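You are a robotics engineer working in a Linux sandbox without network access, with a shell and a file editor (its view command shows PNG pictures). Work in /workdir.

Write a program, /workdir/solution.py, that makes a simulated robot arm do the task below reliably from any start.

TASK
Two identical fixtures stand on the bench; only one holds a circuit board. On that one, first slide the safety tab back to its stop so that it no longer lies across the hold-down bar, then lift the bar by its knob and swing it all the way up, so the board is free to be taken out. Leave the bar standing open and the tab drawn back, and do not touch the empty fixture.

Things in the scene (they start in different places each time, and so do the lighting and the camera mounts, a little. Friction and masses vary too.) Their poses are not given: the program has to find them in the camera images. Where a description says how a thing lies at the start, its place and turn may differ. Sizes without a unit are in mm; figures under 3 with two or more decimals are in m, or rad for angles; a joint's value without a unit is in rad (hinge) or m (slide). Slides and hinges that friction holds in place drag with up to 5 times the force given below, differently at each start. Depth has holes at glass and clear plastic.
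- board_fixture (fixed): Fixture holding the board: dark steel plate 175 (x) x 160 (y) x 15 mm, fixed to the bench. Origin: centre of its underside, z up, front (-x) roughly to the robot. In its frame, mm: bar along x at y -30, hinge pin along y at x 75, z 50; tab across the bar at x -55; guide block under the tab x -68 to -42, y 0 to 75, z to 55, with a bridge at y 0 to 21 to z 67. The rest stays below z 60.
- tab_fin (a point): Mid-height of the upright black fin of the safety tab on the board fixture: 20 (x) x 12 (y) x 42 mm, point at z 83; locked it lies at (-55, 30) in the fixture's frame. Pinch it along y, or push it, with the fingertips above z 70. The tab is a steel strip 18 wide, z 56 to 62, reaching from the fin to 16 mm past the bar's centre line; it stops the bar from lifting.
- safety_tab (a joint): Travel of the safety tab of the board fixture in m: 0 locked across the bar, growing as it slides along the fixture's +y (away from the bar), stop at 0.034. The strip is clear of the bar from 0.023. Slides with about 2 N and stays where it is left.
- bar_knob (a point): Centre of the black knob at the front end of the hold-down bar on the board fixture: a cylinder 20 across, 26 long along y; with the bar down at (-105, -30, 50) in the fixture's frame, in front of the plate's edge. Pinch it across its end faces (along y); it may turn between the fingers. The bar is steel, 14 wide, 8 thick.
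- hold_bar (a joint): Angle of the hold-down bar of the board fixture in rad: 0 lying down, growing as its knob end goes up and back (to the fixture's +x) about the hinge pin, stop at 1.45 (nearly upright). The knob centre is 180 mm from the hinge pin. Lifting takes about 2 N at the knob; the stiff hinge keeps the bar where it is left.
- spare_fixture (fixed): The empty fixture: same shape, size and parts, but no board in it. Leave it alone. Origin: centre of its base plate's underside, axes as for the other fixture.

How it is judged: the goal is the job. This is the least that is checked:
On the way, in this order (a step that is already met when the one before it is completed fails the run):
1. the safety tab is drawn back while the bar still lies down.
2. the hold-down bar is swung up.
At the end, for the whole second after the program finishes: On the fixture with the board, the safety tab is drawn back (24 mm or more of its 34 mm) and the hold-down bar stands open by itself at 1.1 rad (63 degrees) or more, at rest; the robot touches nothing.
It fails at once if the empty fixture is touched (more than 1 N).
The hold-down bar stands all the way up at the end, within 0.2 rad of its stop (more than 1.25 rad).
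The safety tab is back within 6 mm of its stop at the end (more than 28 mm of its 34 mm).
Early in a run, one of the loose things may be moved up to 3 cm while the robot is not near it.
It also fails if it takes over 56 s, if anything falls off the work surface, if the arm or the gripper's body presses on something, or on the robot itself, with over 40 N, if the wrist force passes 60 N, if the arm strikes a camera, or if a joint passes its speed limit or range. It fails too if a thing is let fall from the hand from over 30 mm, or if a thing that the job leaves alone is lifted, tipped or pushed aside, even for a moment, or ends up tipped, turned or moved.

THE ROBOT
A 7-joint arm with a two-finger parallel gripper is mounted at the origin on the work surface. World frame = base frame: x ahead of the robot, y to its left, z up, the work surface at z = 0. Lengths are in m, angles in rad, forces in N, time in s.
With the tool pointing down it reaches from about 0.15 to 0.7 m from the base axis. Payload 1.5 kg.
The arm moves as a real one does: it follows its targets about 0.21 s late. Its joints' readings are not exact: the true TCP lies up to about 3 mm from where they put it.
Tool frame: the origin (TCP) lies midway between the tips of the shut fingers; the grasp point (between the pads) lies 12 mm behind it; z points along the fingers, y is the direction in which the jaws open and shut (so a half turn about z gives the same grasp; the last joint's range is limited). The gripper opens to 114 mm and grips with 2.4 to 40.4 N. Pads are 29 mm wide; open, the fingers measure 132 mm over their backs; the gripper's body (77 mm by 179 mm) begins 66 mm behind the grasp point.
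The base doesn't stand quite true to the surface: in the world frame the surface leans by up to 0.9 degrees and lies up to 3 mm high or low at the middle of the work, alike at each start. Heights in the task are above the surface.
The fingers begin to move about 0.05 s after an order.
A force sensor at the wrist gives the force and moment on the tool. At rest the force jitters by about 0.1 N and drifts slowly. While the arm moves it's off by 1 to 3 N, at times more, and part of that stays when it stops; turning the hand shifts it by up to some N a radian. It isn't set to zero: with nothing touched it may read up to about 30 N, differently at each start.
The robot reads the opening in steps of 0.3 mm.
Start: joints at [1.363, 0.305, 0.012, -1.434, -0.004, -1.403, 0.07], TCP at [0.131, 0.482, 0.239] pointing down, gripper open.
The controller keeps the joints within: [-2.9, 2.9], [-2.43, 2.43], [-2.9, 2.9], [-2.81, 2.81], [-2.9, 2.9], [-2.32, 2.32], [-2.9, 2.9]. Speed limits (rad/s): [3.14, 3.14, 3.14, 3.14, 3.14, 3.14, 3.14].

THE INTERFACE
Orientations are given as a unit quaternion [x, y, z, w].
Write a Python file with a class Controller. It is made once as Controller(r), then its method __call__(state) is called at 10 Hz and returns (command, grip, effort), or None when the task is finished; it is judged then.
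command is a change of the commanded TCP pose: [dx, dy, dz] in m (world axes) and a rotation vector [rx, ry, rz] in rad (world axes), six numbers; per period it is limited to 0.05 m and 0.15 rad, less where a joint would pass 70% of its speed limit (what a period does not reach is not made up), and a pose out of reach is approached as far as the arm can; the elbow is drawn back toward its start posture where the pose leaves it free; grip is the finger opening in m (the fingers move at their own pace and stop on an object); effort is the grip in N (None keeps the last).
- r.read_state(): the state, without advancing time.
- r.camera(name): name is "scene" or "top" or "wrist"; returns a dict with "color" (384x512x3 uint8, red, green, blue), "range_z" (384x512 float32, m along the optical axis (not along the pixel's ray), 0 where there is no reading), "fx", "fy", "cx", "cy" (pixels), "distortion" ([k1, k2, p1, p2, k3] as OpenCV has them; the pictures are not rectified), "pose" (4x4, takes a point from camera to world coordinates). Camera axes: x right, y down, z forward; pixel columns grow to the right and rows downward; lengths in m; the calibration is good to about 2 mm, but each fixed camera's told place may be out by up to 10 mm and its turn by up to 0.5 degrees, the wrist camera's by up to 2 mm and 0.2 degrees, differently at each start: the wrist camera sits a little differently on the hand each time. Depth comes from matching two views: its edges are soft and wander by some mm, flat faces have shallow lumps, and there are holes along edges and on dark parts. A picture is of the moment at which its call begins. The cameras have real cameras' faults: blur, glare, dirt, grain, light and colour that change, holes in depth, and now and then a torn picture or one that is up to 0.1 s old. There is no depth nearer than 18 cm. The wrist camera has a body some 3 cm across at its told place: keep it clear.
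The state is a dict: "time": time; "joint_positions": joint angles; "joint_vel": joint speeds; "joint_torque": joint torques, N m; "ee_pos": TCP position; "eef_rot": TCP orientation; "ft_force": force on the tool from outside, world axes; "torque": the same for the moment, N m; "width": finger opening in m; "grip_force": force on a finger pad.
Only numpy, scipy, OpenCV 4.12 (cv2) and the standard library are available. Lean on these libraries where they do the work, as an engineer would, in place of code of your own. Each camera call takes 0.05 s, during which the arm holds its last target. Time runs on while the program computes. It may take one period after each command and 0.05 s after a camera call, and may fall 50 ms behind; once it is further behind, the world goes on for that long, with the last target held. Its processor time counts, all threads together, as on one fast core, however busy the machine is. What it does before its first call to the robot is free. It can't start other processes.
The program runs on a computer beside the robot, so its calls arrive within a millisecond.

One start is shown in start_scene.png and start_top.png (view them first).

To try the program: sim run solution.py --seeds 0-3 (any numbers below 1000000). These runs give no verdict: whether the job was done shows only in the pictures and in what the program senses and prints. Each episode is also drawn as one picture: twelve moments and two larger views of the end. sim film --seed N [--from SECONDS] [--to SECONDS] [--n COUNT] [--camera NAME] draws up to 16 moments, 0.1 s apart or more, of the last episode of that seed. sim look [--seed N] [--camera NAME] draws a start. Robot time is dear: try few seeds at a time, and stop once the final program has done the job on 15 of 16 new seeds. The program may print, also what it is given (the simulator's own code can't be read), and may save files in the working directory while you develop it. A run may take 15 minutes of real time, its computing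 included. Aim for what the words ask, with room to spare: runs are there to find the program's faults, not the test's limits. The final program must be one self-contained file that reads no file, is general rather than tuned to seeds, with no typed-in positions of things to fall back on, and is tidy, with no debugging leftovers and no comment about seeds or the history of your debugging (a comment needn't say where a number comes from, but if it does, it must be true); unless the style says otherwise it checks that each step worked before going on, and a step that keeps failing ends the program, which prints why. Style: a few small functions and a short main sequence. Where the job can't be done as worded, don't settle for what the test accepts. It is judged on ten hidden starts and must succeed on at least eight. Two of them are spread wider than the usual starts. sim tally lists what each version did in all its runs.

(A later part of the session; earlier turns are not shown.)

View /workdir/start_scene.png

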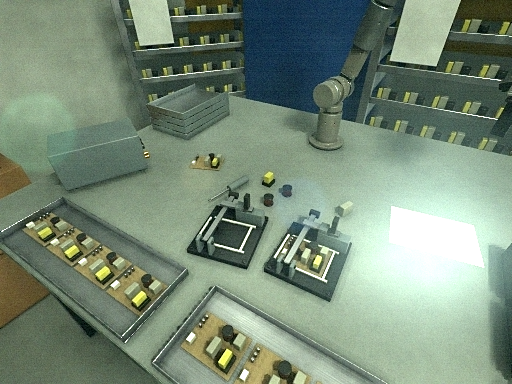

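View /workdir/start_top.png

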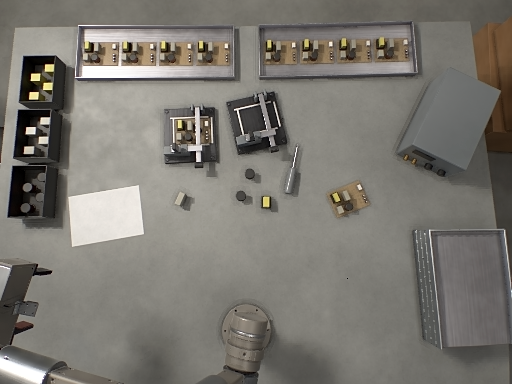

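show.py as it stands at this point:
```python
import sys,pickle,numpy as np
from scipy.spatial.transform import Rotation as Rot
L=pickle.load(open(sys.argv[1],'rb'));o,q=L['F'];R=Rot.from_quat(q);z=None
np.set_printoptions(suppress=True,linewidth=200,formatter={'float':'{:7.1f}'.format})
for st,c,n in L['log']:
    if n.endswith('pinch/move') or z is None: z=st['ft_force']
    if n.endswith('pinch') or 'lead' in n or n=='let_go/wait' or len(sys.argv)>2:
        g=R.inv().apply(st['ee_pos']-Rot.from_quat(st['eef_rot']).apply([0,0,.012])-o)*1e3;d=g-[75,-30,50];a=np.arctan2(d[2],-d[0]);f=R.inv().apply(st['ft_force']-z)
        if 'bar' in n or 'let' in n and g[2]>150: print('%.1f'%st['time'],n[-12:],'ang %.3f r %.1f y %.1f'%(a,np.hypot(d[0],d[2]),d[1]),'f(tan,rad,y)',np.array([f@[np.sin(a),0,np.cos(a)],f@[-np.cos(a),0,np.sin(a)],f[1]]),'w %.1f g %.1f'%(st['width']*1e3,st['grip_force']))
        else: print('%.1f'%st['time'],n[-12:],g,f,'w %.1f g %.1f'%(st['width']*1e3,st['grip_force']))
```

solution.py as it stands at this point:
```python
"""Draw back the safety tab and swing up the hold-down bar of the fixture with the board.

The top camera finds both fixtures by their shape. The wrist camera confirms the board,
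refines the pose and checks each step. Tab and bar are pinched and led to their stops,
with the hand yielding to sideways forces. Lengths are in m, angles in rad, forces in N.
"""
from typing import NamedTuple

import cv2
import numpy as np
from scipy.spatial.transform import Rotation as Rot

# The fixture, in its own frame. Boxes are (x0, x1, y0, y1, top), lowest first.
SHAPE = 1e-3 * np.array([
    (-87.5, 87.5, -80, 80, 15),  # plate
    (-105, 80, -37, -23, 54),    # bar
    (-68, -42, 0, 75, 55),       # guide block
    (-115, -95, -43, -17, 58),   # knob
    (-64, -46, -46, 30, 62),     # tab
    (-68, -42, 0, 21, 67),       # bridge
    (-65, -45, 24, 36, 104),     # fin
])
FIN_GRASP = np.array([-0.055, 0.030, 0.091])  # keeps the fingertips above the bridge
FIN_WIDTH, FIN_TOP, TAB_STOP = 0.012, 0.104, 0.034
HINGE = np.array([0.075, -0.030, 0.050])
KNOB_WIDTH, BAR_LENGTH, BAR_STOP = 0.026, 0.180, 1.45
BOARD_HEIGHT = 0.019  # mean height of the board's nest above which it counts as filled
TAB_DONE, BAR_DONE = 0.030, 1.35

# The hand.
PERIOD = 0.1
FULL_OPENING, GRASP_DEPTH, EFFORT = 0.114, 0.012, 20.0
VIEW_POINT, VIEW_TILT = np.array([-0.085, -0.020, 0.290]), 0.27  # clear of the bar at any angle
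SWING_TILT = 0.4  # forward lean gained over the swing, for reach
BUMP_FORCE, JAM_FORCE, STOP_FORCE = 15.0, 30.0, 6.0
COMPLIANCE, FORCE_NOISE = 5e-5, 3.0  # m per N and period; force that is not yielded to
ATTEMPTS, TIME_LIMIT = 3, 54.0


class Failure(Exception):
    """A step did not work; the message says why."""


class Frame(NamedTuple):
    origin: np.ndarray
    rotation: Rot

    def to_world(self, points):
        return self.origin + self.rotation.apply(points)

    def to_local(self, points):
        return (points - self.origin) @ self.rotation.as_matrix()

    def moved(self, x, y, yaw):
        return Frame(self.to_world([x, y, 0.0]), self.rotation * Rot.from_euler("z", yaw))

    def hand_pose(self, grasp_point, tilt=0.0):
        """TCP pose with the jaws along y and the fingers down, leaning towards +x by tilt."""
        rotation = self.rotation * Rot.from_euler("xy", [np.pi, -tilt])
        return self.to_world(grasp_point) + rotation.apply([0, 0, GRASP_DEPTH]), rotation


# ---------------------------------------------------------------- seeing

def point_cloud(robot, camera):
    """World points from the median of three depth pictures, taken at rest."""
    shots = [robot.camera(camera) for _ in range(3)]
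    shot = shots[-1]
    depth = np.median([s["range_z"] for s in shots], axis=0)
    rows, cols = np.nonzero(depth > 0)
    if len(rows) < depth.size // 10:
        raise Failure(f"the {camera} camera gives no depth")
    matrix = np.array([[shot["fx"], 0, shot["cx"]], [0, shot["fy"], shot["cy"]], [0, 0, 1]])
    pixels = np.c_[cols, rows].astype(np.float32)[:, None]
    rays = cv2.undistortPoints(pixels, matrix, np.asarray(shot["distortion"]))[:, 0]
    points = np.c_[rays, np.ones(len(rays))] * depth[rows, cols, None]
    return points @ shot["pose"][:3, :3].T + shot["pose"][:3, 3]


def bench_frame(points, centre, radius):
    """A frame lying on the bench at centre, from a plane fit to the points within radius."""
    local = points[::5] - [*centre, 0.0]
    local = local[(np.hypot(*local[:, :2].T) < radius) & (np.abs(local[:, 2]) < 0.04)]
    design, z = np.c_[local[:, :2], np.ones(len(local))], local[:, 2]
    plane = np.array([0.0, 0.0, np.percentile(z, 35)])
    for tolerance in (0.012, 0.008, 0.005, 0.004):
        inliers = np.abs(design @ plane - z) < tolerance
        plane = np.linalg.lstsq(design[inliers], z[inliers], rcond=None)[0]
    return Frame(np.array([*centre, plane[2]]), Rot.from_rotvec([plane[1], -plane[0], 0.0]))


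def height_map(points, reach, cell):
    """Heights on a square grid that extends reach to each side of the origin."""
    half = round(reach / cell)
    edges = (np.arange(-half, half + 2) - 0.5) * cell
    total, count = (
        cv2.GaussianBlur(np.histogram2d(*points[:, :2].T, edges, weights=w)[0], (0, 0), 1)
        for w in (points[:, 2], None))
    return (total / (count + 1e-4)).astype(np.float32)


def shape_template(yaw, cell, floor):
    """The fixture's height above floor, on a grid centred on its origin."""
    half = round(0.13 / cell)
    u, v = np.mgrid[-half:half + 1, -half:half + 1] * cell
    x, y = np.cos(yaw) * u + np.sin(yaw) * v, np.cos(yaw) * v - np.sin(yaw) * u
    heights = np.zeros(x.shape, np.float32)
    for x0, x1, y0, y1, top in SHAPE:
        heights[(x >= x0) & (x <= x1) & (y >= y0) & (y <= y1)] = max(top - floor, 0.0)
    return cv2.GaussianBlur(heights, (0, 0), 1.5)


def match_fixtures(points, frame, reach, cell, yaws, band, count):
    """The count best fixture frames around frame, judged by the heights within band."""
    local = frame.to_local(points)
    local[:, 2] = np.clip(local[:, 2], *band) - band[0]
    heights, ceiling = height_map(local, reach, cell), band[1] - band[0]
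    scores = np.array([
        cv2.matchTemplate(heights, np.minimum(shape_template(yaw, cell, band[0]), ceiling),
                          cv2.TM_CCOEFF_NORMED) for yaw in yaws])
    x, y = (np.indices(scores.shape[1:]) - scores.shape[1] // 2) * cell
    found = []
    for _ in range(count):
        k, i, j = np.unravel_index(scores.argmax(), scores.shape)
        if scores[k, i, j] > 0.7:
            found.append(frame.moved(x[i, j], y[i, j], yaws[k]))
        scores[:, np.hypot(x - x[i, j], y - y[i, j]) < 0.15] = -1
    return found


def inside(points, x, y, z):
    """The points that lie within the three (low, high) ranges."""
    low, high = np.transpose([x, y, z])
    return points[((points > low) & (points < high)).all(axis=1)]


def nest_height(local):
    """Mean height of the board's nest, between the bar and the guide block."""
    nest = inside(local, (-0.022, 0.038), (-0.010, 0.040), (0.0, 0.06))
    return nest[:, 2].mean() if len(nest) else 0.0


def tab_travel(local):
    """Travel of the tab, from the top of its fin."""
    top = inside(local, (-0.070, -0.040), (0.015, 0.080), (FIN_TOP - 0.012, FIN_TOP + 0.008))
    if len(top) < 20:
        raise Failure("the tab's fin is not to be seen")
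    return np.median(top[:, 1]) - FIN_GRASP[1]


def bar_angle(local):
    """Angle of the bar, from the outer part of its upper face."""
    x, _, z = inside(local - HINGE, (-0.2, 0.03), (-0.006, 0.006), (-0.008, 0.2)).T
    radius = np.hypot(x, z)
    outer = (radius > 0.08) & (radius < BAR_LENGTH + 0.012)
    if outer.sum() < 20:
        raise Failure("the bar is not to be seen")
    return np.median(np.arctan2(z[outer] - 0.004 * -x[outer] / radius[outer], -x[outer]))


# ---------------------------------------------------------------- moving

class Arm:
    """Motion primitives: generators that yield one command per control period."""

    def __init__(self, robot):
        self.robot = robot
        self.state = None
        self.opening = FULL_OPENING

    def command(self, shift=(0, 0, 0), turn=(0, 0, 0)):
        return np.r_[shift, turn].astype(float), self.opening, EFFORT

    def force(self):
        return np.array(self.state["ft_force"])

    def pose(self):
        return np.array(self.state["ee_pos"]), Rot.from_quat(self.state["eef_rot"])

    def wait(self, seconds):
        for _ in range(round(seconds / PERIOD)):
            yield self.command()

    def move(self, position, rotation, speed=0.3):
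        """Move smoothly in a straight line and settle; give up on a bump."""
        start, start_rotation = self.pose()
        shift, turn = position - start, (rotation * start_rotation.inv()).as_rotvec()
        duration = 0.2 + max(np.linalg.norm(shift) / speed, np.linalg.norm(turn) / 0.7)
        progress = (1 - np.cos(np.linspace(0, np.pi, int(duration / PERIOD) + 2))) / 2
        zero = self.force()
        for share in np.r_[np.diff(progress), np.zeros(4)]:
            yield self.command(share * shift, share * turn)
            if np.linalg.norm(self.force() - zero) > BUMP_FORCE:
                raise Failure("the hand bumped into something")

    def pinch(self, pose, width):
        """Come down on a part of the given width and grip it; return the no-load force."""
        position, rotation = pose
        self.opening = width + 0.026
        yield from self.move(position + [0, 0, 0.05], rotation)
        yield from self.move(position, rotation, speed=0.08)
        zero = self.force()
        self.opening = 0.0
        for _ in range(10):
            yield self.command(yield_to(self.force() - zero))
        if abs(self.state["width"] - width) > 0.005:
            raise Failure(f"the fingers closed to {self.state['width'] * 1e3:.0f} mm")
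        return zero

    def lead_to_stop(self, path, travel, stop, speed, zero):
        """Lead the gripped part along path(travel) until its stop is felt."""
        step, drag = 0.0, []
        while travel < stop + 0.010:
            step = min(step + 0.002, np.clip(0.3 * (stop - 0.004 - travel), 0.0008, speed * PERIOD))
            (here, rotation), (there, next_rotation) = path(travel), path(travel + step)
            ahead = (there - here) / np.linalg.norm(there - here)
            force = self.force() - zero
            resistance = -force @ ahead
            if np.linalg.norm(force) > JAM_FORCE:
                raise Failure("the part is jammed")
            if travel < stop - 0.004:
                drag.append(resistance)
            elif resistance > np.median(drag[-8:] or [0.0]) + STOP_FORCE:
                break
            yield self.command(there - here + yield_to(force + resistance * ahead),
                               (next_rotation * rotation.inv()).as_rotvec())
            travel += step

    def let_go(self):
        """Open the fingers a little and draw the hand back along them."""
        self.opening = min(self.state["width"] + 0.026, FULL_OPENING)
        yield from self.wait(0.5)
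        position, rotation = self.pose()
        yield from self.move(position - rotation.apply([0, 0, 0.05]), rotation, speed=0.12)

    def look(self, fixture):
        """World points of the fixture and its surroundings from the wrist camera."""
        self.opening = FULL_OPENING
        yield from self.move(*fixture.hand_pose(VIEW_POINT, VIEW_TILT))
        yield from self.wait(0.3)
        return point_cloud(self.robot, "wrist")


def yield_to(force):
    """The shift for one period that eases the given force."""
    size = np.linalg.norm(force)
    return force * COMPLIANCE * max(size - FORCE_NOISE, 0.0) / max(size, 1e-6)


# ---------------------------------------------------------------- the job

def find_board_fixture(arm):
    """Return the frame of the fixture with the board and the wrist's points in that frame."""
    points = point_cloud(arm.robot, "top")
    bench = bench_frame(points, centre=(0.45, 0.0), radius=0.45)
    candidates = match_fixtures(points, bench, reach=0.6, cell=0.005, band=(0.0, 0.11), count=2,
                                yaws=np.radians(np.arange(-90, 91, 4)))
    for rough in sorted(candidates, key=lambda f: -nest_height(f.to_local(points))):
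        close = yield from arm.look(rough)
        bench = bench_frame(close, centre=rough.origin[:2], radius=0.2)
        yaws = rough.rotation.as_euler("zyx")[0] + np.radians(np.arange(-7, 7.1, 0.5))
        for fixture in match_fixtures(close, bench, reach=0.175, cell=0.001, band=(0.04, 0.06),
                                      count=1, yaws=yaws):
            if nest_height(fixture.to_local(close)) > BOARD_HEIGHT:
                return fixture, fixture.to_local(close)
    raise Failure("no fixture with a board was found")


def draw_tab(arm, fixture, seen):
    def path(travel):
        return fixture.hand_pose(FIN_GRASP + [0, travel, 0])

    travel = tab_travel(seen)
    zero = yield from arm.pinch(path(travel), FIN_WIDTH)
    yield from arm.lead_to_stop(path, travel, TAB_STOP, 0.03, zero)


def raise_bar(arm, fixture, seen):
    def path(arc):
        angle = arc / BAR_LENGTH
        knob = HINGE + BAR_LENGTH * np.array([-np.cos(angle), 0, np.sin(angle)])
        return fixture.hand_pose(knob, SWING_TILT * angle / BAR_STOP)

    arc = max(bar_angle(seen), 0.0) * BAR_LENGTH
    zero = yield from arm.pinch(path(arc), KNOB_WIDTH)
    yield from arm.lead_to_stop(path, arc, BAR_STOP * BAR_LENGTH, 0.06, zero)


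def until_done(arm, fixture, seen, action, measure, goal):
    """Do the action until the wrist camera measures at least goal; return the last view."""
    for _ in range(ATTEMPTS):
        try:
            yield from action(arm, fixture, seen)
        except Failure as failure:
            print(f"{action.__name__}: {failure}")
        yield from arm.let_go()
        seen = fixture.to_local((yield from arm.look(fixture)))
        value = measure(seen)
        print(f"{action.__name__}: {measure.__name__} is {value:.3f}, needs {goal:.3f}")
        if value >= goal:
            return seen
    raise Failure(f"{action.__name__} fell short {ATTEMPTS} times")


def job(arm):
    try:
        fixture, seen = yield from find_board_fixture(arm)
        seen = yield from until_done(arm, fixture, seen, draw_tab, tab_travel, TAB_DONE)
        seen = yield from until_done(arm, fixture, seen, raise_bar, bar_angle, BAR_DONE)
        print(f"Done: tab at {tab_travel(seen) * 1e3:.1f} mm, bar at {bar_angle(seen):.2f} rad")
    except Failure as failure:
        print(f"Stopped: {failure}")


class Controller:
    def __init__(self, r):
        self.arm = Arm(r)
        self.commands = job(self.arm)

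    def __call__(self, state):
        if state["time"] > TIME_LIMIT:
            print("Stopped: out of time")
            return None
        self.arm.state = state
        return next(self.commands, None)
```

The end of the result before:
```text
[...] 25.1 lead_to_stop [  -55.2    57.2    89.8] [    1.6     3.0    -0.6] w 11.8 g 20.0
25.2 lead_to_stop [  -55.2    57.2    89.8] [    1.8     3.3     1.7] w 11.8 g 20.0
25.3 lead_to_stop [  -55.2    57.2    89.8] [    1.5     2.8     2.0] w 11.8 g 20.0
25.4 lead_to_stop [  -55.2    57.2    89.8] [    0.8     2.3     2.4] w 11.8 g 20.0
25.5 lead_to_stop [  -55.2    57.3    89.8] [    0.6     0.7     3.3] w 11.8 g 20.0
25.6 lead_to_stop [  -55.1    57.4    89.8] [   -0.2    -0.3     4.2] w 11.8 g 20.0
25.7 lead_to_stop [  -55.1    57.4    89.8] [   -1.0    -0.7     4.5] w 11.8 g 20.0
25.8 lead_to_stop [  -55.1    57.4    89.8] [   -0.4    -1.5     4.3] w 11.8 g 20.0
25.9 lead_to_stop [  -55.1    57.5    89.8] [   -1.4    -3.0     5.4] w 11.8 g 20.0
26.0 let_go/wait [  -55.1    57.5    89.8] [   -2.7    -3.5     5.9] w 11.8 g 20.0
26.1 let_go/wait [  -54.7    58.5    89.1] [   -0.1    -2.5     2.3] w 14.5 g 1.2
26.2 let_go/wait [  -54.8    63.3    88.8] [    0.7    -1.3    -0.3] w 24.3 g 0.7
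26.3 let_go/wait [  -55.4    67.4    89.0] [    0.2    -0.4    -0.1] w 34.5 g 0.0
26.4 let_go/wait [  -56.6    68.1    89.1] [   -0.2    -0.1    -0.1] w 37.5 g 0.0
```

```bash
cd /workdir; python3 - <<'E'
s=open('solution.py').read()
a=s.index('    def lead_to_stop');b=s.index('    def let_go')
s=s[:a]+'''    def lead_to_stop(self, path, start, stop, zero):
        """Lead the gripped part along path(travel) until it stalls, then take the load off.

        The arm is springy, so the travel it has reached trails the travel it is sent to.
        """
        sent, reached, step = start, start, 0.0
        while reached < stop + OVERRUN and sent < reached + MAX_LEAD:
            here = path(reached)[0]
            ahead = path(reached + 0.001)[0] - here
            ahead /= np.linalg.norm(ahead)
            advance = (self.pose()[0] - here) @ ahead
            reached += advance
            force = self.force() - zero
            resistance = -force @ ahead
            if np.linalg.norm(force) > JAM_FORCE or (resistance > STOP_FORCE and advance < 0.0005):
                break
            step = min(step + 0.001, np.clip(0.15 * (stop - reached), 0.002, 0.007))
            shift, turn = pose_change(path(sent), path(sent + step))
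            yield self.command(shift + yield_to(force + resistance * ahead), turn)
            sent += step
        shift, turn = pose_change(path(sent), path(reached + 0.002))
        for _ in range(4):
            yield self.command(shift / 4, turn / 4)
        yield from self.wait(0.2)

'''+s[b:]
s=s.replace('''        start, start_rotation = self.pose()
        shift, turn = position - start, (rotation * start_rotation.inv()).as_rotvec()
''','''        shift, turn = pose_change(self.pose(), (position, rotation))
''')
s=s.replace('''def yield_to(force):''','''def pose_change(start, end):
    """Shift and rotation vector, in world axes, that lead from one pose to another."""
    return end[0] - start[0], (end[1] * start[1].inv()).as_rotvec()


def yield_to(force):''')
s=s.replace("TAB_STOP, 0.03, zero","TAB_STOP, zero").replace("BAR_LENGTH, 0.06, zero","BAR_LENGTH, zero")
s=s.replace("15.0, 30.0, 6.0","15.0, 30.0, 15.0\nOVERRUN, MAX_LEAD = 0.012, 0.06  # bounds on the search for a stop").replace("0.114, 0.012, 20.0","0.114, 0.012, 25.0").replace("= 5e-5,","= 1e-4,")
open('solution.py','w').write(s)
E
cat solution.py tail.py > dev.py; sim run dev.py --seeds 0; python3 show.py $(ls l_*|tail -1)
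```

```text
seed 0: ran (26.7 s, 0.2 s of it while the program computed)
  peaks (forces smoothed over 0.04 s; joint_speed as a share of its limit): {'wrist_N': 22.41, 'joint_speed': 0.61}
  printed:
    fixture [ 0.503   0.22   -0.0009] [-6.5 -0.5  0.2] tab0 -0.0001 bar0 -0.001 nest 0.0305
    draw_tab: tab_travel is 0.033, needs 0.030
    raise_bar: bar_angle is 1.426, needs 1.350
    Done: tab at 33.4 mm, bar at 1.43 rad
    l_1799213385877.pkl
seed 0 drawn, picture: /workdir/pics/film_5_0.png
1 run
6.0 aw_tab/pinch [  -55.2    30.0    90.2] [    0.2     0.3     0.1] w 38.2 g 0.0
6.1 aw_tab/pinch [  -55.2    29.9    89.8] [   -0.0     0.4    -0.0] w 35.5 g 0.0
6.2 aw_tab/pinch [  -55.3    29.9    89.5] [   -0.0     0.2    -0.1] w 25.7 g 0.0
6.3 aw_tab/pinch [  -55.3    30.7    89.2] [   -0.9     2.3    -0.6] w 14.8 g 0.3
6.4 aw_tab/pinch [  -55.5    32.0    89.2] [    1.6     0.6    -0.0] w 11.8 g 25.0
6.5 aw_tab/pinch [  -55.4    32.0    89.1] [    0.7     1.0     2.0] w 11.8 g 25.0
6.6 aw_tab/pinch [  -55.4    31.9    89.1] [    0.3     1.9     2.5] w 11.8 g 25.0
6.7 aw_tab/pinch [  -55.4    31.9    89.2] [    0.8     2.5     1.5] w 11.8 g 25.0
6.8 aw_tab/pinch [  -55.4    31.9    89.2] [    1.0     3.2     0.4] w 11.8 g 25.0
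6.9 aw_tab/pinch [  -55.4    31.9    89.2] [    1.2     3.8    -0.6] w 11.8 g 25.0
7.0 lead_to_stop [  -55.4    31.9    89.2] [    1.6     4.8    -1.9] w 11.8 g 25.0
7.1 lead_to_stop [  -55.4    31.8    89.2] [    1.9     5.3    -2.9] w 11.8 g 25.0
7.2 lead_to_stop [  -55.4    31.9    89.2] [    2.0     5.1    -2.6] w 11.8 g 25.0
7.3 lead_to_stop [  -55.5    31.9    89.2] [    2.7     4.7    -2.6] w 11.8 g 25.0
7.4 lead_to_stop [  -55.5    31.9    89.2] [    3.7     3.6    -5.8] w 11.8 g 25.0
7.5 lead_to_stop [  -55.4    32.0    89.3] [    2.9     2.8    -8.8] w 11.8 g 25.0
7.6 lead_to_stop [  -55.4    32.2    89.3] [    1.3    -1.9    -6.8] w 11.8 g 25.1
7.7 lead_to_stop [  -55.3    32.4    89.3] [   -0.9    -4.6    -4.9] w 11.8 g 25.1
7.8 lead_to_stop [  -55.3    32.8    89.2] [   -3.3   -10.0     0.1] w 12.2 g 25.3
7.9 lead_to_stop [  -55.2    37.1    89.1] [   -3.9    -9.4     1.4] w 12.2 g 25.3
8.0 lead_to_stop [  -55.1    42.0    89.1] [   -4.2   -10.1     1.3] w 12.2 g 25.3
8.1 lead_to_stop [  -55.1    46.6    89.1] [   -3.7    -9.7     1.5] w 12.2 g 25.3
8.2 lead_to_stop [  -55.0    50.6    89.1] [   -4.0    -9.8     1.2] w 12.2 g 25.3
8.3 lead_to_stop [  -55.0    54.0    89.1] [   -3.3   -10.0     0.9] w 12.2 g 25.3
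8.4 lead_to_stop [  -55.0    56.6    89.1] [   -3.4   -10.0     1.0] w 12.2 g 25.3
8.5 lead_to_stop [  -54.9    58.9    89.1] [   -3.2    -9.8     0.6] w 12.2 g 25.3
8.6 lead_to_stop [  -54.9    61.0    89.1] [   -3.1   -10.1     0.4] w 12.2 g 25.3
8.7 lead_to_stop [  -54.9    63.0    89.1] [   -3.2   -10.1     0.5] w 12.2 g 25.3
8.8 lead_to_stop [  -54.9    65.0    89.0] [   -3.0    -9.8     0.3] w 12.2 g 25.3
8.9 lead_to_stop [  -54.9    66.5    89.0] [   -3.1   -10.9     0.7] w 12.2 g 25.3
9.0 lead_to_stop [  -54.8    66.6    89.0] [   -3.8   -12.3     1.4] w 12.2 g 25.4
9.1 lead_to_stop [  -54.8    66.6    89.0] [   -4.4   -13.6     2.2] w 12.2 g 25.5
9.2 lead_to_stop [  -54.8    66.7    89.0] [   -4.7   -15.2     2.7] w 12.2 g 25.5
9.3 lead_to_stop [  -54.8    66.7    88.9] [   -5.0   -16.1     3.5] w 12.2 g 25.5
9.4 lead_to_stop [  -54.8    66.7    88.9] [   -5.0   -16.0     3.5] w 12.2 g 25.5
9.5 lead_to_stop [  -54.8    66.6    88.9] [   -5.9   -13.3     5.6] w 12.2 g 25.4
9.6 to_stop/wait [  -54.8    66.4    88.9] [   -4.4    -9.4     4.7] w 12.2 g 25.2
9.7 to_stop/wait [  -54.8    66.2    89.0] [   -2.5    -5.5     2.2] w 11.8 g 25.0
9.8 let_go/wait [  -54.9    66.1    89.0] [   -1.4    -3.3     1.4] w 11.8 g 24.9
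9.9 let_go/wait [  -54.8    67.0    88.9] [   -1.1    -1.6     1.0] w 14.5 g 1.0
10.0 let_go/wait [  -55.1    71.8    88.8] [    0.6    -0.1     0.1] w 24.3 g 0.6
10.1 let_go/wait [  -56.8    72.6    88.5] [   -0.2     0.5    -0.1] w 34.5 g 0.0
10.2 let_go/wait [  -57.5    71.5    88.4] [    0.0     0.1    -0.3] w 37.5 g 0.0
15.7 se_bar/pinch ang -0.005 r 180.0 y 0.4 f(tan,rad,y) [    0.1    -0.3     0.1] w 52.0 g 0.0
15.8 se_bar/pinch ang -0.006 r 180.1 y 0.4 f(tan,rad,y) [    0.1    -0.3     0.2] w 49.7 g 0.0
15.8 se_bar/pinch ang -0.007 r 180.2 y 0.4 f(tan,rad,y) [    0.2    -0.1     0.4] w 39.8 g 0.0
15.9 se_bar/pinch ang -0.007 r 180.1 y 1.3 f(tan,rad,y) [   -0.0     1.4     3.4] w 28.6 g 0.6
16.1 se_bar/pinch ang -0.007 r 180.1 y 2.5 f(tan,rad,y) [    0.4     0.2     3.6] w 26.0 g 25.0
16.1 se_bar/pinch ang -0.007 r 180.1 y 2.5 f(tan,rad,y) [   -0.8    -1.9     2.1] w 26.0 g 25.0
16.2 se_bar/pinch ang -0.007 r 180.2 y 2.5 f(tan,rad,y) [   -0.9    -2.4     2.6] w 26.0 g 25.0
16.4 se_bar/pinch ang -0.007 r 180.2 y 2.4 f(tan,rad,y) [   -1.8    -2.3     4.0] w 26.0 g 25.0
16.4 se_bar/pinch ang -0.007 r 180.2 y 2.4 f(tan,rad,y) [   -2.0    -2.7     4.5] w 26.0 g 25.0
16.6 se_bar/pinch ang -0.007 r 180.1 y 2.4 f(tan,rad,y) [   -2.1    -2.8     5.2] w 26.0 g 25.0
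16.6 lead_to_stop ang -0.007 r 180.1 y 2.4 f(tan,rad,y) [   -1.9    -2.9     5.0] w 26.0 g 25.0
16.8 lead_to_stop ang -0.007 r 180.2 y 2.4 f(tan,rad,y) [   -0.9    -2.7     5.1] w 26.0 g 25.0
16.9 lead_to_stop ang -0.007 r 180.2 y 2.4 f(tan,rad,y) [   -1.1    -2.8     5.3] w 26.0 g 25.0
16.9 lead_to_stop ang -0.007 r 180.1 y 2.4 f(tan,rad,y) [   -2.4    -3.0     5.6] w 26.0 g 25.0
17.1 lead_to_stop ang -0.007 r 180.2 y 2.4 f(tan,rad,y) [   -6.9    -4.5     5.0] w 26.0 g 25.0
17.1 lead_to_stop ang 0.003 r 180.2 y 2.4 f(tan,rad,y) [   -7.8    -5.5     4.6] w 26.0 g 25.0
17.2 lead_to_stop ang 0.022 r 180.2 y 2.4 f(tan,rad,y) [   -7.7    -5.6     5.0] w 26.0 g 25.0
17.4 lead_to_stop ang 0.047 r 180.2 y 2.4 f(tan,rad,y) [   -8.1    -5.6     4.9] w 26.0 g 25.0
17.4 lead_to_stop ang 0.078 r 180.2 y 2.4 f(tan,rad,y) [   -8.1    -5.2     4.7] w 26.0 g 25.0
17.6 lead_to_stop ang 0.112 r 180.2 y 2.4 f(tan,rad,y) [   -8.3    -5.3     5.2] w 26.0 g 25.0
17.6 lead_to_stop ang 0.148 r 180.2 y 2.4 f(tan,rad,y) [   -7.9    -5.2     4.9] w 26.0 g 25.0
17.8 lead_to_stop ang 0.184 r 180.2 y 2.5 f(tan,rad,y) [   -7.7    -4.7     4.2] w 26.0 g 25.0
17.9 lead_to_stop ang 0.222 r 180.2 y 2.5 f(tan,rad,y) [   -7.9    -4.4     4.7] w 26.0 g 25.0
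17.9 lead_to_stop ang 0.268 r 180.2 y 2.4 f(tan,rad,y) [   -7.0    -2.1     4.8] w 26.0 g 25.0
18.1 lead_to_stop ang 0.314 r 180.2 y 2.4 f(tan,rad,y) [   -7.3    -0.6     3.2] w 26.0 g 25.0
18.1 lead_to_stop ang 0.359 r 180.2 y 2.4 f(tan,rad,y) [   -7.8    -0.6     3.3] w 26.0 g 25.0
18.2 lead_to_stop ang 0.401 r 180.2 y 2.4 f(tan,rad,y) [   -7.8     1.6     1.9] w 26.0 g 25.0
18.4 lead_to_stop ang 0.441 r 180.1 y 2.4 f(tan,rad,y) [   -6.7     2.8     1.9] w 26.0 g 25.0
18.4 lead_to_stop ang 0.480 r 180.1 y 2.3 f(tan,rad,y) [   -7.3     3.2     1.8] w 26.0 g 25.0
18.6 lead_to_stop ang 0.518 r 180.1 y 2.3 f(tan,rad,y) [   -7.0     3.4     1.8] w 26.0 g 25.0
18.6 lead_to_stop ang 0.556 r 180.0 y 2.2 f(tan,rad,y) [   -7.7     2.8     1.9] w 26.0 g 25.0
18.8 lead_to_stop ang 0.594 r 180.0 y 2.2 f(tan,rad,y) [   -6.6     3.1     1.2] w 26.0 g 25.0
18.9 lead_to_stop ang 0.632 r 180.0 y 2.1 f(tan,rad,y) [   -7.3     3.1     1.8] w 26.0 g 25.0
18.9 lead_to_stop ang 0.670 r 180.0 y 2.1 f(tan,rad,y) [   -7.2     2.7     1.4] w 26.0 g 25.0
19.1 lead_to_stop ang 0.707 r 180.0 y 2.0 f(tan,rad,y) [   -7.0     2.8     0.2] w 26.0 g 25.0
19.1 lead_to_stop ang 0.744 r 180.0 y 1.9 f(tan,rad,y) [   -7.0     3.1    -0.4] w 26.0 g 25.0
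19.2 lead_to_stop ang 0.782 r 180.0 y 1.9 f(tan,rad,y) [   -7.5     4.0    -0.3] w 26.0 g 25.0
19.4 lead_to_stop ang 0.820 r 180.0 y 1.8 f(tan,rad,y) [   -7.5     3.4    -0.7] w 26.0 g 25.0
19.4 lead_to_stop ang 0.859 r 180.0 y 1.7 f(tan,rad,y) [   -7.3     4.7    -0.2] w 26.0 g 25.0
19.6 lead_to_stop ang 0.900 r 180.0 y 1.6 f(tan,rad,y) [   -7.2     2.9    -0.7] w 26.0 g 25.0
19.6 lead_to_stop ang 0.944 r 180.0 y 1.5 f(tan,rad,y) [   -6.8     0.1     0.3] w 26.0 g 25.0
19.8 lead_to_stop ang 0.988 r 180.1 y 1.3 f(tan,rad,y) [   -7.1    -3.2     0.1] w 26.0 g 25.0
19.9 lead_to_stop ang 1.034 r 180.2 y 1.2 f(tan,rad,y) [   -7.3    -0.1    -1.4] w 26.0 g 25.0
19.9 lead_to_stop ang 1.075 r 180.2 y 1.1 f(tan,rad,y) [   -6.8     0.8    -1.5] w 26.0 g 25.0
20.1 lead_to_stop ang 1.114 r 180.3 y 1.0 f(tan,rad,y) [   -7.2     0.5    -1.5] w 26.0 g 25.0
20.1 lead_to_stop ang 1.154 r 180.3 y 0.9 f(tan,rad,y) [   -6.5     1.4    -1.7] w 26.0 g 25.0
20.2 lead_to_stop ang 1.193 r 180.4 y 0.8 f(tan,rad,y) [   -7.1     1.4    -1.3] w 26.0 g 25.0
20.4 lead_to_stop ang 1.232 r 180.4 y 0.6 f(tan,rad,y) [   -7.2     1.6    -1.3] w 26.0 g 25.0
20.4 lead_to_stop ang 1.271 r 180.5 y 0.5 f(tan,rad,y) [   -7.3     1.7    -1.0] w 26.0 g 25.0
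20.6 lead_to_stop ang 1.308 r 180.6 y 0.4 f(tan,rad,y) [   -7.1     1.6    -1.6] w 26.0 g 25.0
20.6 lead_to_stop ang 1.340 r 180.6 y 0.3 f(tan,rad,y) [   -6.8     1.4    -1.6] w 26.0 g 25.0
20.8 lead_to_stop ang 1.368 r 180.7 y 0.2 f(tan,rad,y) [   -7.5     1.3    -1.6] w 26.0 g 25.0
20.9 lead_to_stop ang 1.390 r 180.8 y 0.1 f(tan,rad,y) [   -6.9     1.9    -1.7] w 26.0 g 25.0
20.9 lead_to_stop ang 1.407 r 180.8 y 0.1 f(tan,rad,y) [   -7.3     1.6    -1.6] w 26.0 g 25.0
21.1 lead_to_stop ang 1.421 r 180.8 y -0.0 f(tan,rad,y) [   -7.3     1.5    -1.5] w 26.0 g 25.0
21.1 lead_to_stop ang 1.434 r 180.9 y -0.0 f(tan,rad,y) [   -6.9     1.5    -1.1] w 26.0 g 25.0
21.2 lead_to_stop ang 1.446 r 180.9 y -0.1 f(tan,rad,y) [   -6.8     1.4    -1.2] w 26.0 g 25.0
21.4 lead_to_stop ang 1.457 r 180.9 y -0.1 f(tan,rad,y) [   -7.2     1.5    -1.2] w 26.0 g 25.0
21.4 lead_to_stop ang 1.463 r 180.9 y -0.1 f(tan,rad,y) [  -10.2     4.0    -1.3] w 26.0 g 25.0
21.6 lead_to_stop ang 1.463 r 180.9 y -0.1 f(tan,rad,y) [  -14.3     6.7    -1.5] w 26.0 g 25.0
21.6 lead_to_stop ang 1.464 r 180.8 y -0.1 f(tan,rad,y) [  -17.5     9.1    -1.9] w 26.0 g 25.0
21.8 lead_to_stop ang 1.465 r 180.8 y -0.1 f(tan,rad,y) [  -20.3    10.8    -2.3] w 26.0 g 25.0
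21.9 lead_to_stop ang 1.465 r 180.8 y -0.1 f(tan,rad,y) [  -20.2    11.0    -2.9] w 26.0 g 25.0
21.9 lead_to_stop ang 1.465 r 180.8 y -0.0 f(tan,rad,y) [  -20.2    10.9    -3.4] w 26.0 g 25.0
22.1 to_stop/wait ang 1.465 r 180.8 y -0.0 f(tan,rad,y) [  -20.0    10.6    -3.8] w 26.0 g 25.0
22.1 to_stop/wait ang 1.465 r 180.8 y -0.0 f(tan,rad,y) [  -17.9     7.6    -3.5] w 26.0 g 24.9
22.2 let_go/wait ang 1.465 r 180.9 y -0.0 f(tan,rad,y) [  -16.9     7.1    -3.7] w 26.0 g 24.9
22.4 let_go/wait ang 1.512 r 183.8 y 0.9 f(tan,rad,y) [    1.8     2.0     1.9] w 28.3 g 0.7
22.4 let_go/wait ang 1.523 r 184.7 y -3.0 f(tan,rad,y) [   -0.0     1.3    -0.6] w 38.2 g 0.0
22.6 let_go/wait ang 1.507 r 184.0 y 3.3 f(tan,rad,y) [   -1.3     1.3    -0.3] w 48.7 g 0.0
22.6 let_go/wait ang 1.501 r 183.5 y 5.0 f(tan,rad,y) [   -1.0     2.8    -0.3] w 51.7 g 0.0
```

View /workdir/pics/film_5_0.png

```bash
cd /workdir; python3 - <<'E'
import pickle,glob,numpy as np
L=pickle.load(open(sorted(glob.glob('l_*'))[-1],'rb'))
np.set_printoptions(suppress=True,linewidth=200,precision=2)
for st,c,n in L['log']:
    if 9.7<st['time']<11 or 21<st['time']<24: print('%.1f'%st['time'],n[-14:],st['joint_vel'],(st['ee_pos']*1e3).round(1),None if c is None else (c[0][:3]*1e3))
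E
```

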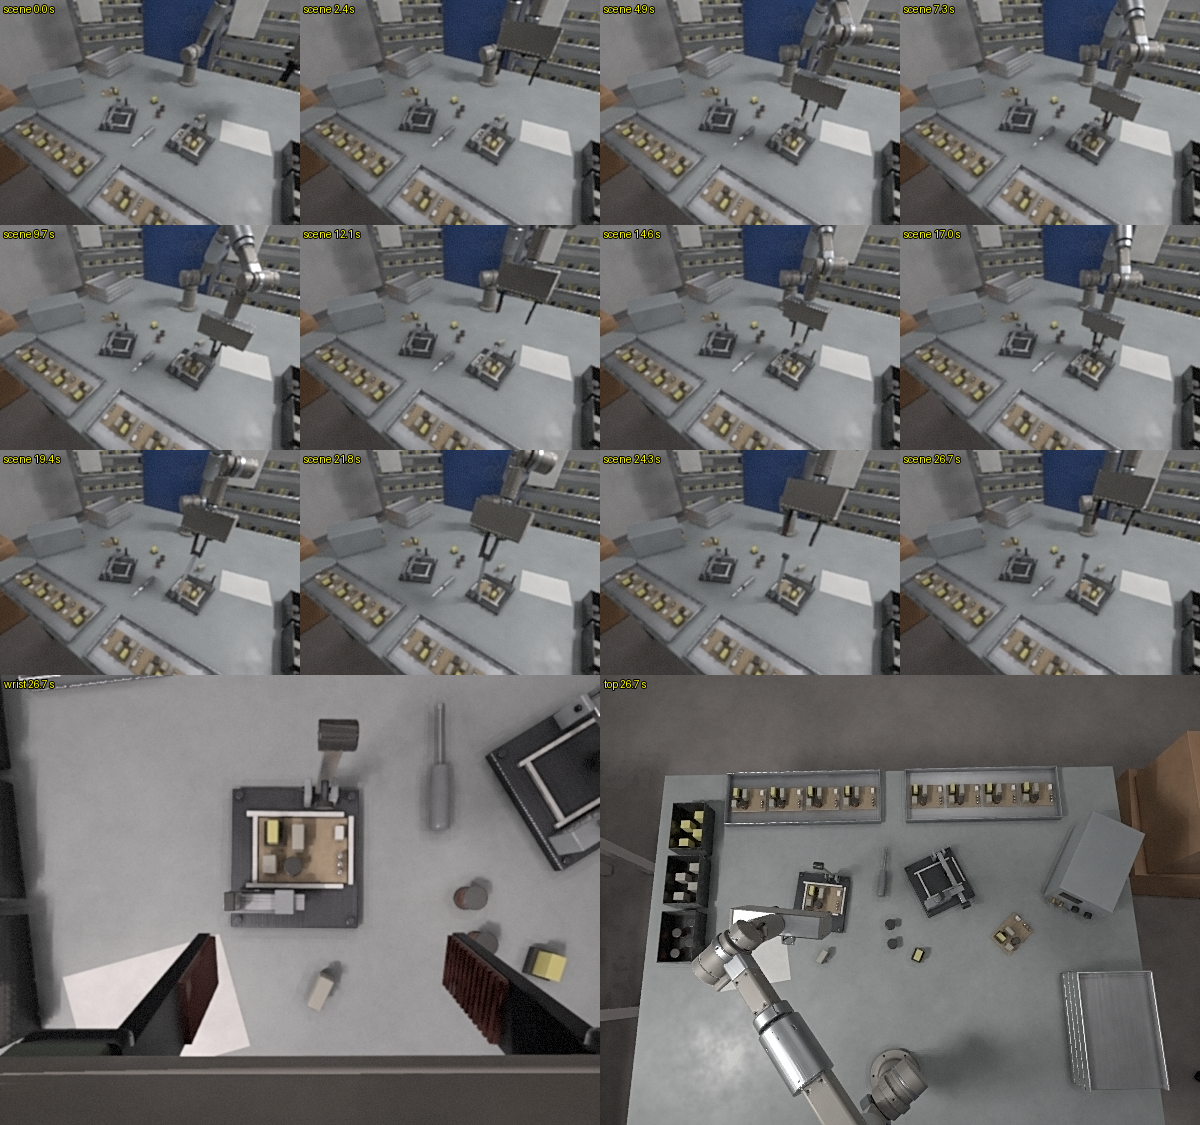

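```text
9.8 let_go/wait [-0.02 -0.03  0.02 -0.05  0.    0.07 -0.02] [455.2 291.5  75.9] [0. 0. 0.]
9.9 let_go/wait [-0.01 -0.02  0.06 -0.03  0.01  0.11 -0.08] [455.5 292.5  75.8] [0. 0. 0.]
10.0 let_go/wait [ 0.01 -0.02  0.01 -0.02  0.12  0.13  0.01] [455.8 297.4  75.7] [0. 0. 0.]
10.1 let_go/wait [-0.   -0.01  0.01 -0.02  0.02 -0.04 -0.01] [454.1 298.4  75.4] [0. 0. 0.]
10.2 let_go/wait [-0.01 -0.01  0.   -0.01 -0.    0.    0.02] [453.3 297.4  75.3] [0. 0. 0.]
10.3 let_go/move [-0.02 -0.01  0.   -0.01 -0.01  0.    0.01] [453.7 296.5  75.4] [-0.01 -0.01  2.48]
10.4 let_go/move [-0.02 -0.01 -0.    0.   -0.01 -0.    0.01] [454.3 295.4  75.6] [-0.02 -0.03  6.94]
10.5 let_go/move [-0.   -0.03  0.   -0.    0.01 -0.06  0.01] [454.7 294.4  76.4] [-0.03 -0.04 10.02]
10.6 let_go/move [-0.01 -0.06 -0.    0.03 -0.   -0.15  0.01] [452.9 292.7  78.8] [-0.04 -0.05 11.13]
10.7 let_go/move [-0.   -0.09 -0.    0.11 -0.01 -0.19  0.01] [452.4 291.8  85.5] [-0.03 -0.04 10.02]
10.8 let_go/move [-0.01 -0.1   0.01  0.14 -0.   -0.18  0.01] [453.9 292.6  95.2] [-0.02 -0.03  6.94]
10.9 let_go/move [-0.01 -0.1   0.01  0.13 -0.01 -0.23  0.  ] [454.5 293.5 105.5] [-0.01 -0.01  2.48]
21.1 r/lead_to_stop [-0.02  0.03  0.    0.03 -0.02  0.03 -0.  ] [550.1 183.5 217.1] [ 2.01 -0.23  0.25]
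21.1 r/lead_to_stop [-0.02  0.02 -0.    0.03 -0.02  0.03 -0.  ] [552.3 183.2 217.4] [ 2.01 -0.23  0.23]
21.2 r/lead_to_stop [-0.02  0.02 -0.    0.03 -0.02  0.03 -0.01] [554.5 183.  217.8] [ 2.01 -0.23  0.21]
21.4 r/lead_to_stop [-0.02  0.02 -0.    0.03 -0.02  0.02  0.  ] [556.6 182.7 218.1] [ 2.01 -0.23  0.19]
21.4 r/lead_to_stop [-0.01  0.01  0.    0.02  0.01 -0.02  0.  ] [557.5 182.5 218.2] [ 2.   -0.27  0.28]
21.6 r/lead_to_stop [-0.    0.01  0.    0.02  0.01 -0.02 -0.01] [557.7 182.5 218.2] [ 1.96 -0.31  0.52]
21.6 r/lead_to_stop [-0.    0.01  0.    0.02  0.01 -0.02 -0.02] [557.8 182.5 218.1] [-2.07  0.24 -0.18]
21.8 r/lead_to_stop [-0.    0.    0.01  0.01 -0.01 -0.01  0.02] [557.9 182.5 218.1] [-2.07  0.24 -0.18]
21.9 r/lead_to_stop [ 0.   -0.    0.    0.   -0.   -0.    0.06] [557.9 182.5 218.1] [-2.07  0.24 -0.18]
21.9 r/lead_to_stop [-0.    0.   -0.    0.    0.    0.   -0.19] [557.9 182.6 218.1] [-2.07  0.24 -0.18]
22.1 d_to_stop/wait [-0.   -0.    0.01  0.   -0.01 -0.   -0.64] [557.9 182.6 218.1] [0. 0. 0.]
22.1 d_to_stop/wait [-0.01 -0.    0.02 -0.01 -0.03 -0.01  0.42] [557.9 182.6 218.2] [0. 0. 0.]
22.2 let_go/wait [ 0.    0.    0.01 -0.   -0.01 -0.01  1.81] [557.9 182.5 218.2] [0. 0. 0.]
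22.4 let_go/wait [-0.15 -0.05 -0.04  0.02  0.16  0.42  0.39] [566.5 182.6 222. ] [0. 0. 0.]
22.4 let_go/wait [-0.01 -0.01  0.04  0.    0.1   0.05 -0.48] [568.1 178.4 223. ] [0. 0. 0.]
22.6 let_go/wait [ 0.08 -0.01  0.03 -0.03  0.03 -0.   -0.09] [565.9 185.1 222.1] [0. 0. 0.]
22.6 let_go/wait [-0.02 -0.01 -0.   -0.03 -0.01 -0.05  0.02] [565.  187.  221.5] [0. 0. 0.]
22.8 let_go/move [-0.03  0.    0.   -0.02  0.    0.02  0.01] [564.5 185.3 220.2] [-1.    0.1   2.26]
22.9 let_go/move [ 0.    0.01  0.02 -0.01  0.    0.02  0.  ] [564.  184.7 219.4] [-2.8   0.29  6.34]
22.9 let_go/move [ 0.    0.    0.01 -0.   -0.01 -0.03  0.  ] [563.  185.3 218.8] [-4.05  0.42  9.16]
23.1 let_go/move [ 0.03 -0.05  0.01  0.   -0.   -0.11  0.  ] [560.5 184.8 218.8] [-4.49  0.47 10.17]
23.1 let_go/move [ 0.04 -0.11  0.01  0.05 -0.   -0.17  0.01] [556.2 185.  222.9] [-4.05  0.42  9.16]
23.2 let_go/move [ 0.05 -0.14  0.02  0.1  -0.   -0.21  0.01] [553.1 186.3 232.3] [-2.8   0.29  6.34]
23.4 let_go/move [ 0.04 -0.14  0.02  0.1   0.   -0.21  0.01] [549.6 187.6 242.8] [-1.    0.1   2.26]
23.4 let_go/move [ 0.04 -0.1   0.02  0.07 -0.01 -0.17  0.  ] [546.4 188.4 251.7] [-0.  0.  0.]
23.6 let_go/move [ 0.02 -0.06  0.01  0.04 -0.   -0.1   0.01] [544.1 188.8 257.7] [-0.  0.  0.]
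23.6 let_go/move [ 0.   -0.03  0.01  0.02 -0.   -0.05  0.  ] [542.9 189.  260.6] [-0.  0.  0.]
23.8 let_go/move [-0.   -0.01  0.01  0.01 -0.   -0.02  0.  ] [542.3 188.9 261.6] [-0.  0.  0.]
23.9 look/move [-0.   -0.    0.    0.   -0.   -0.01  0.  ] [542.1 188.9 262. ] [-6.18  0.97  0.73]
23.9 look/move [ 0.   -0.01  0.01 -0.    0.   -0.02  0.01] [541.8 189.1 262.2] [-17.32   2.73   2.05]
```

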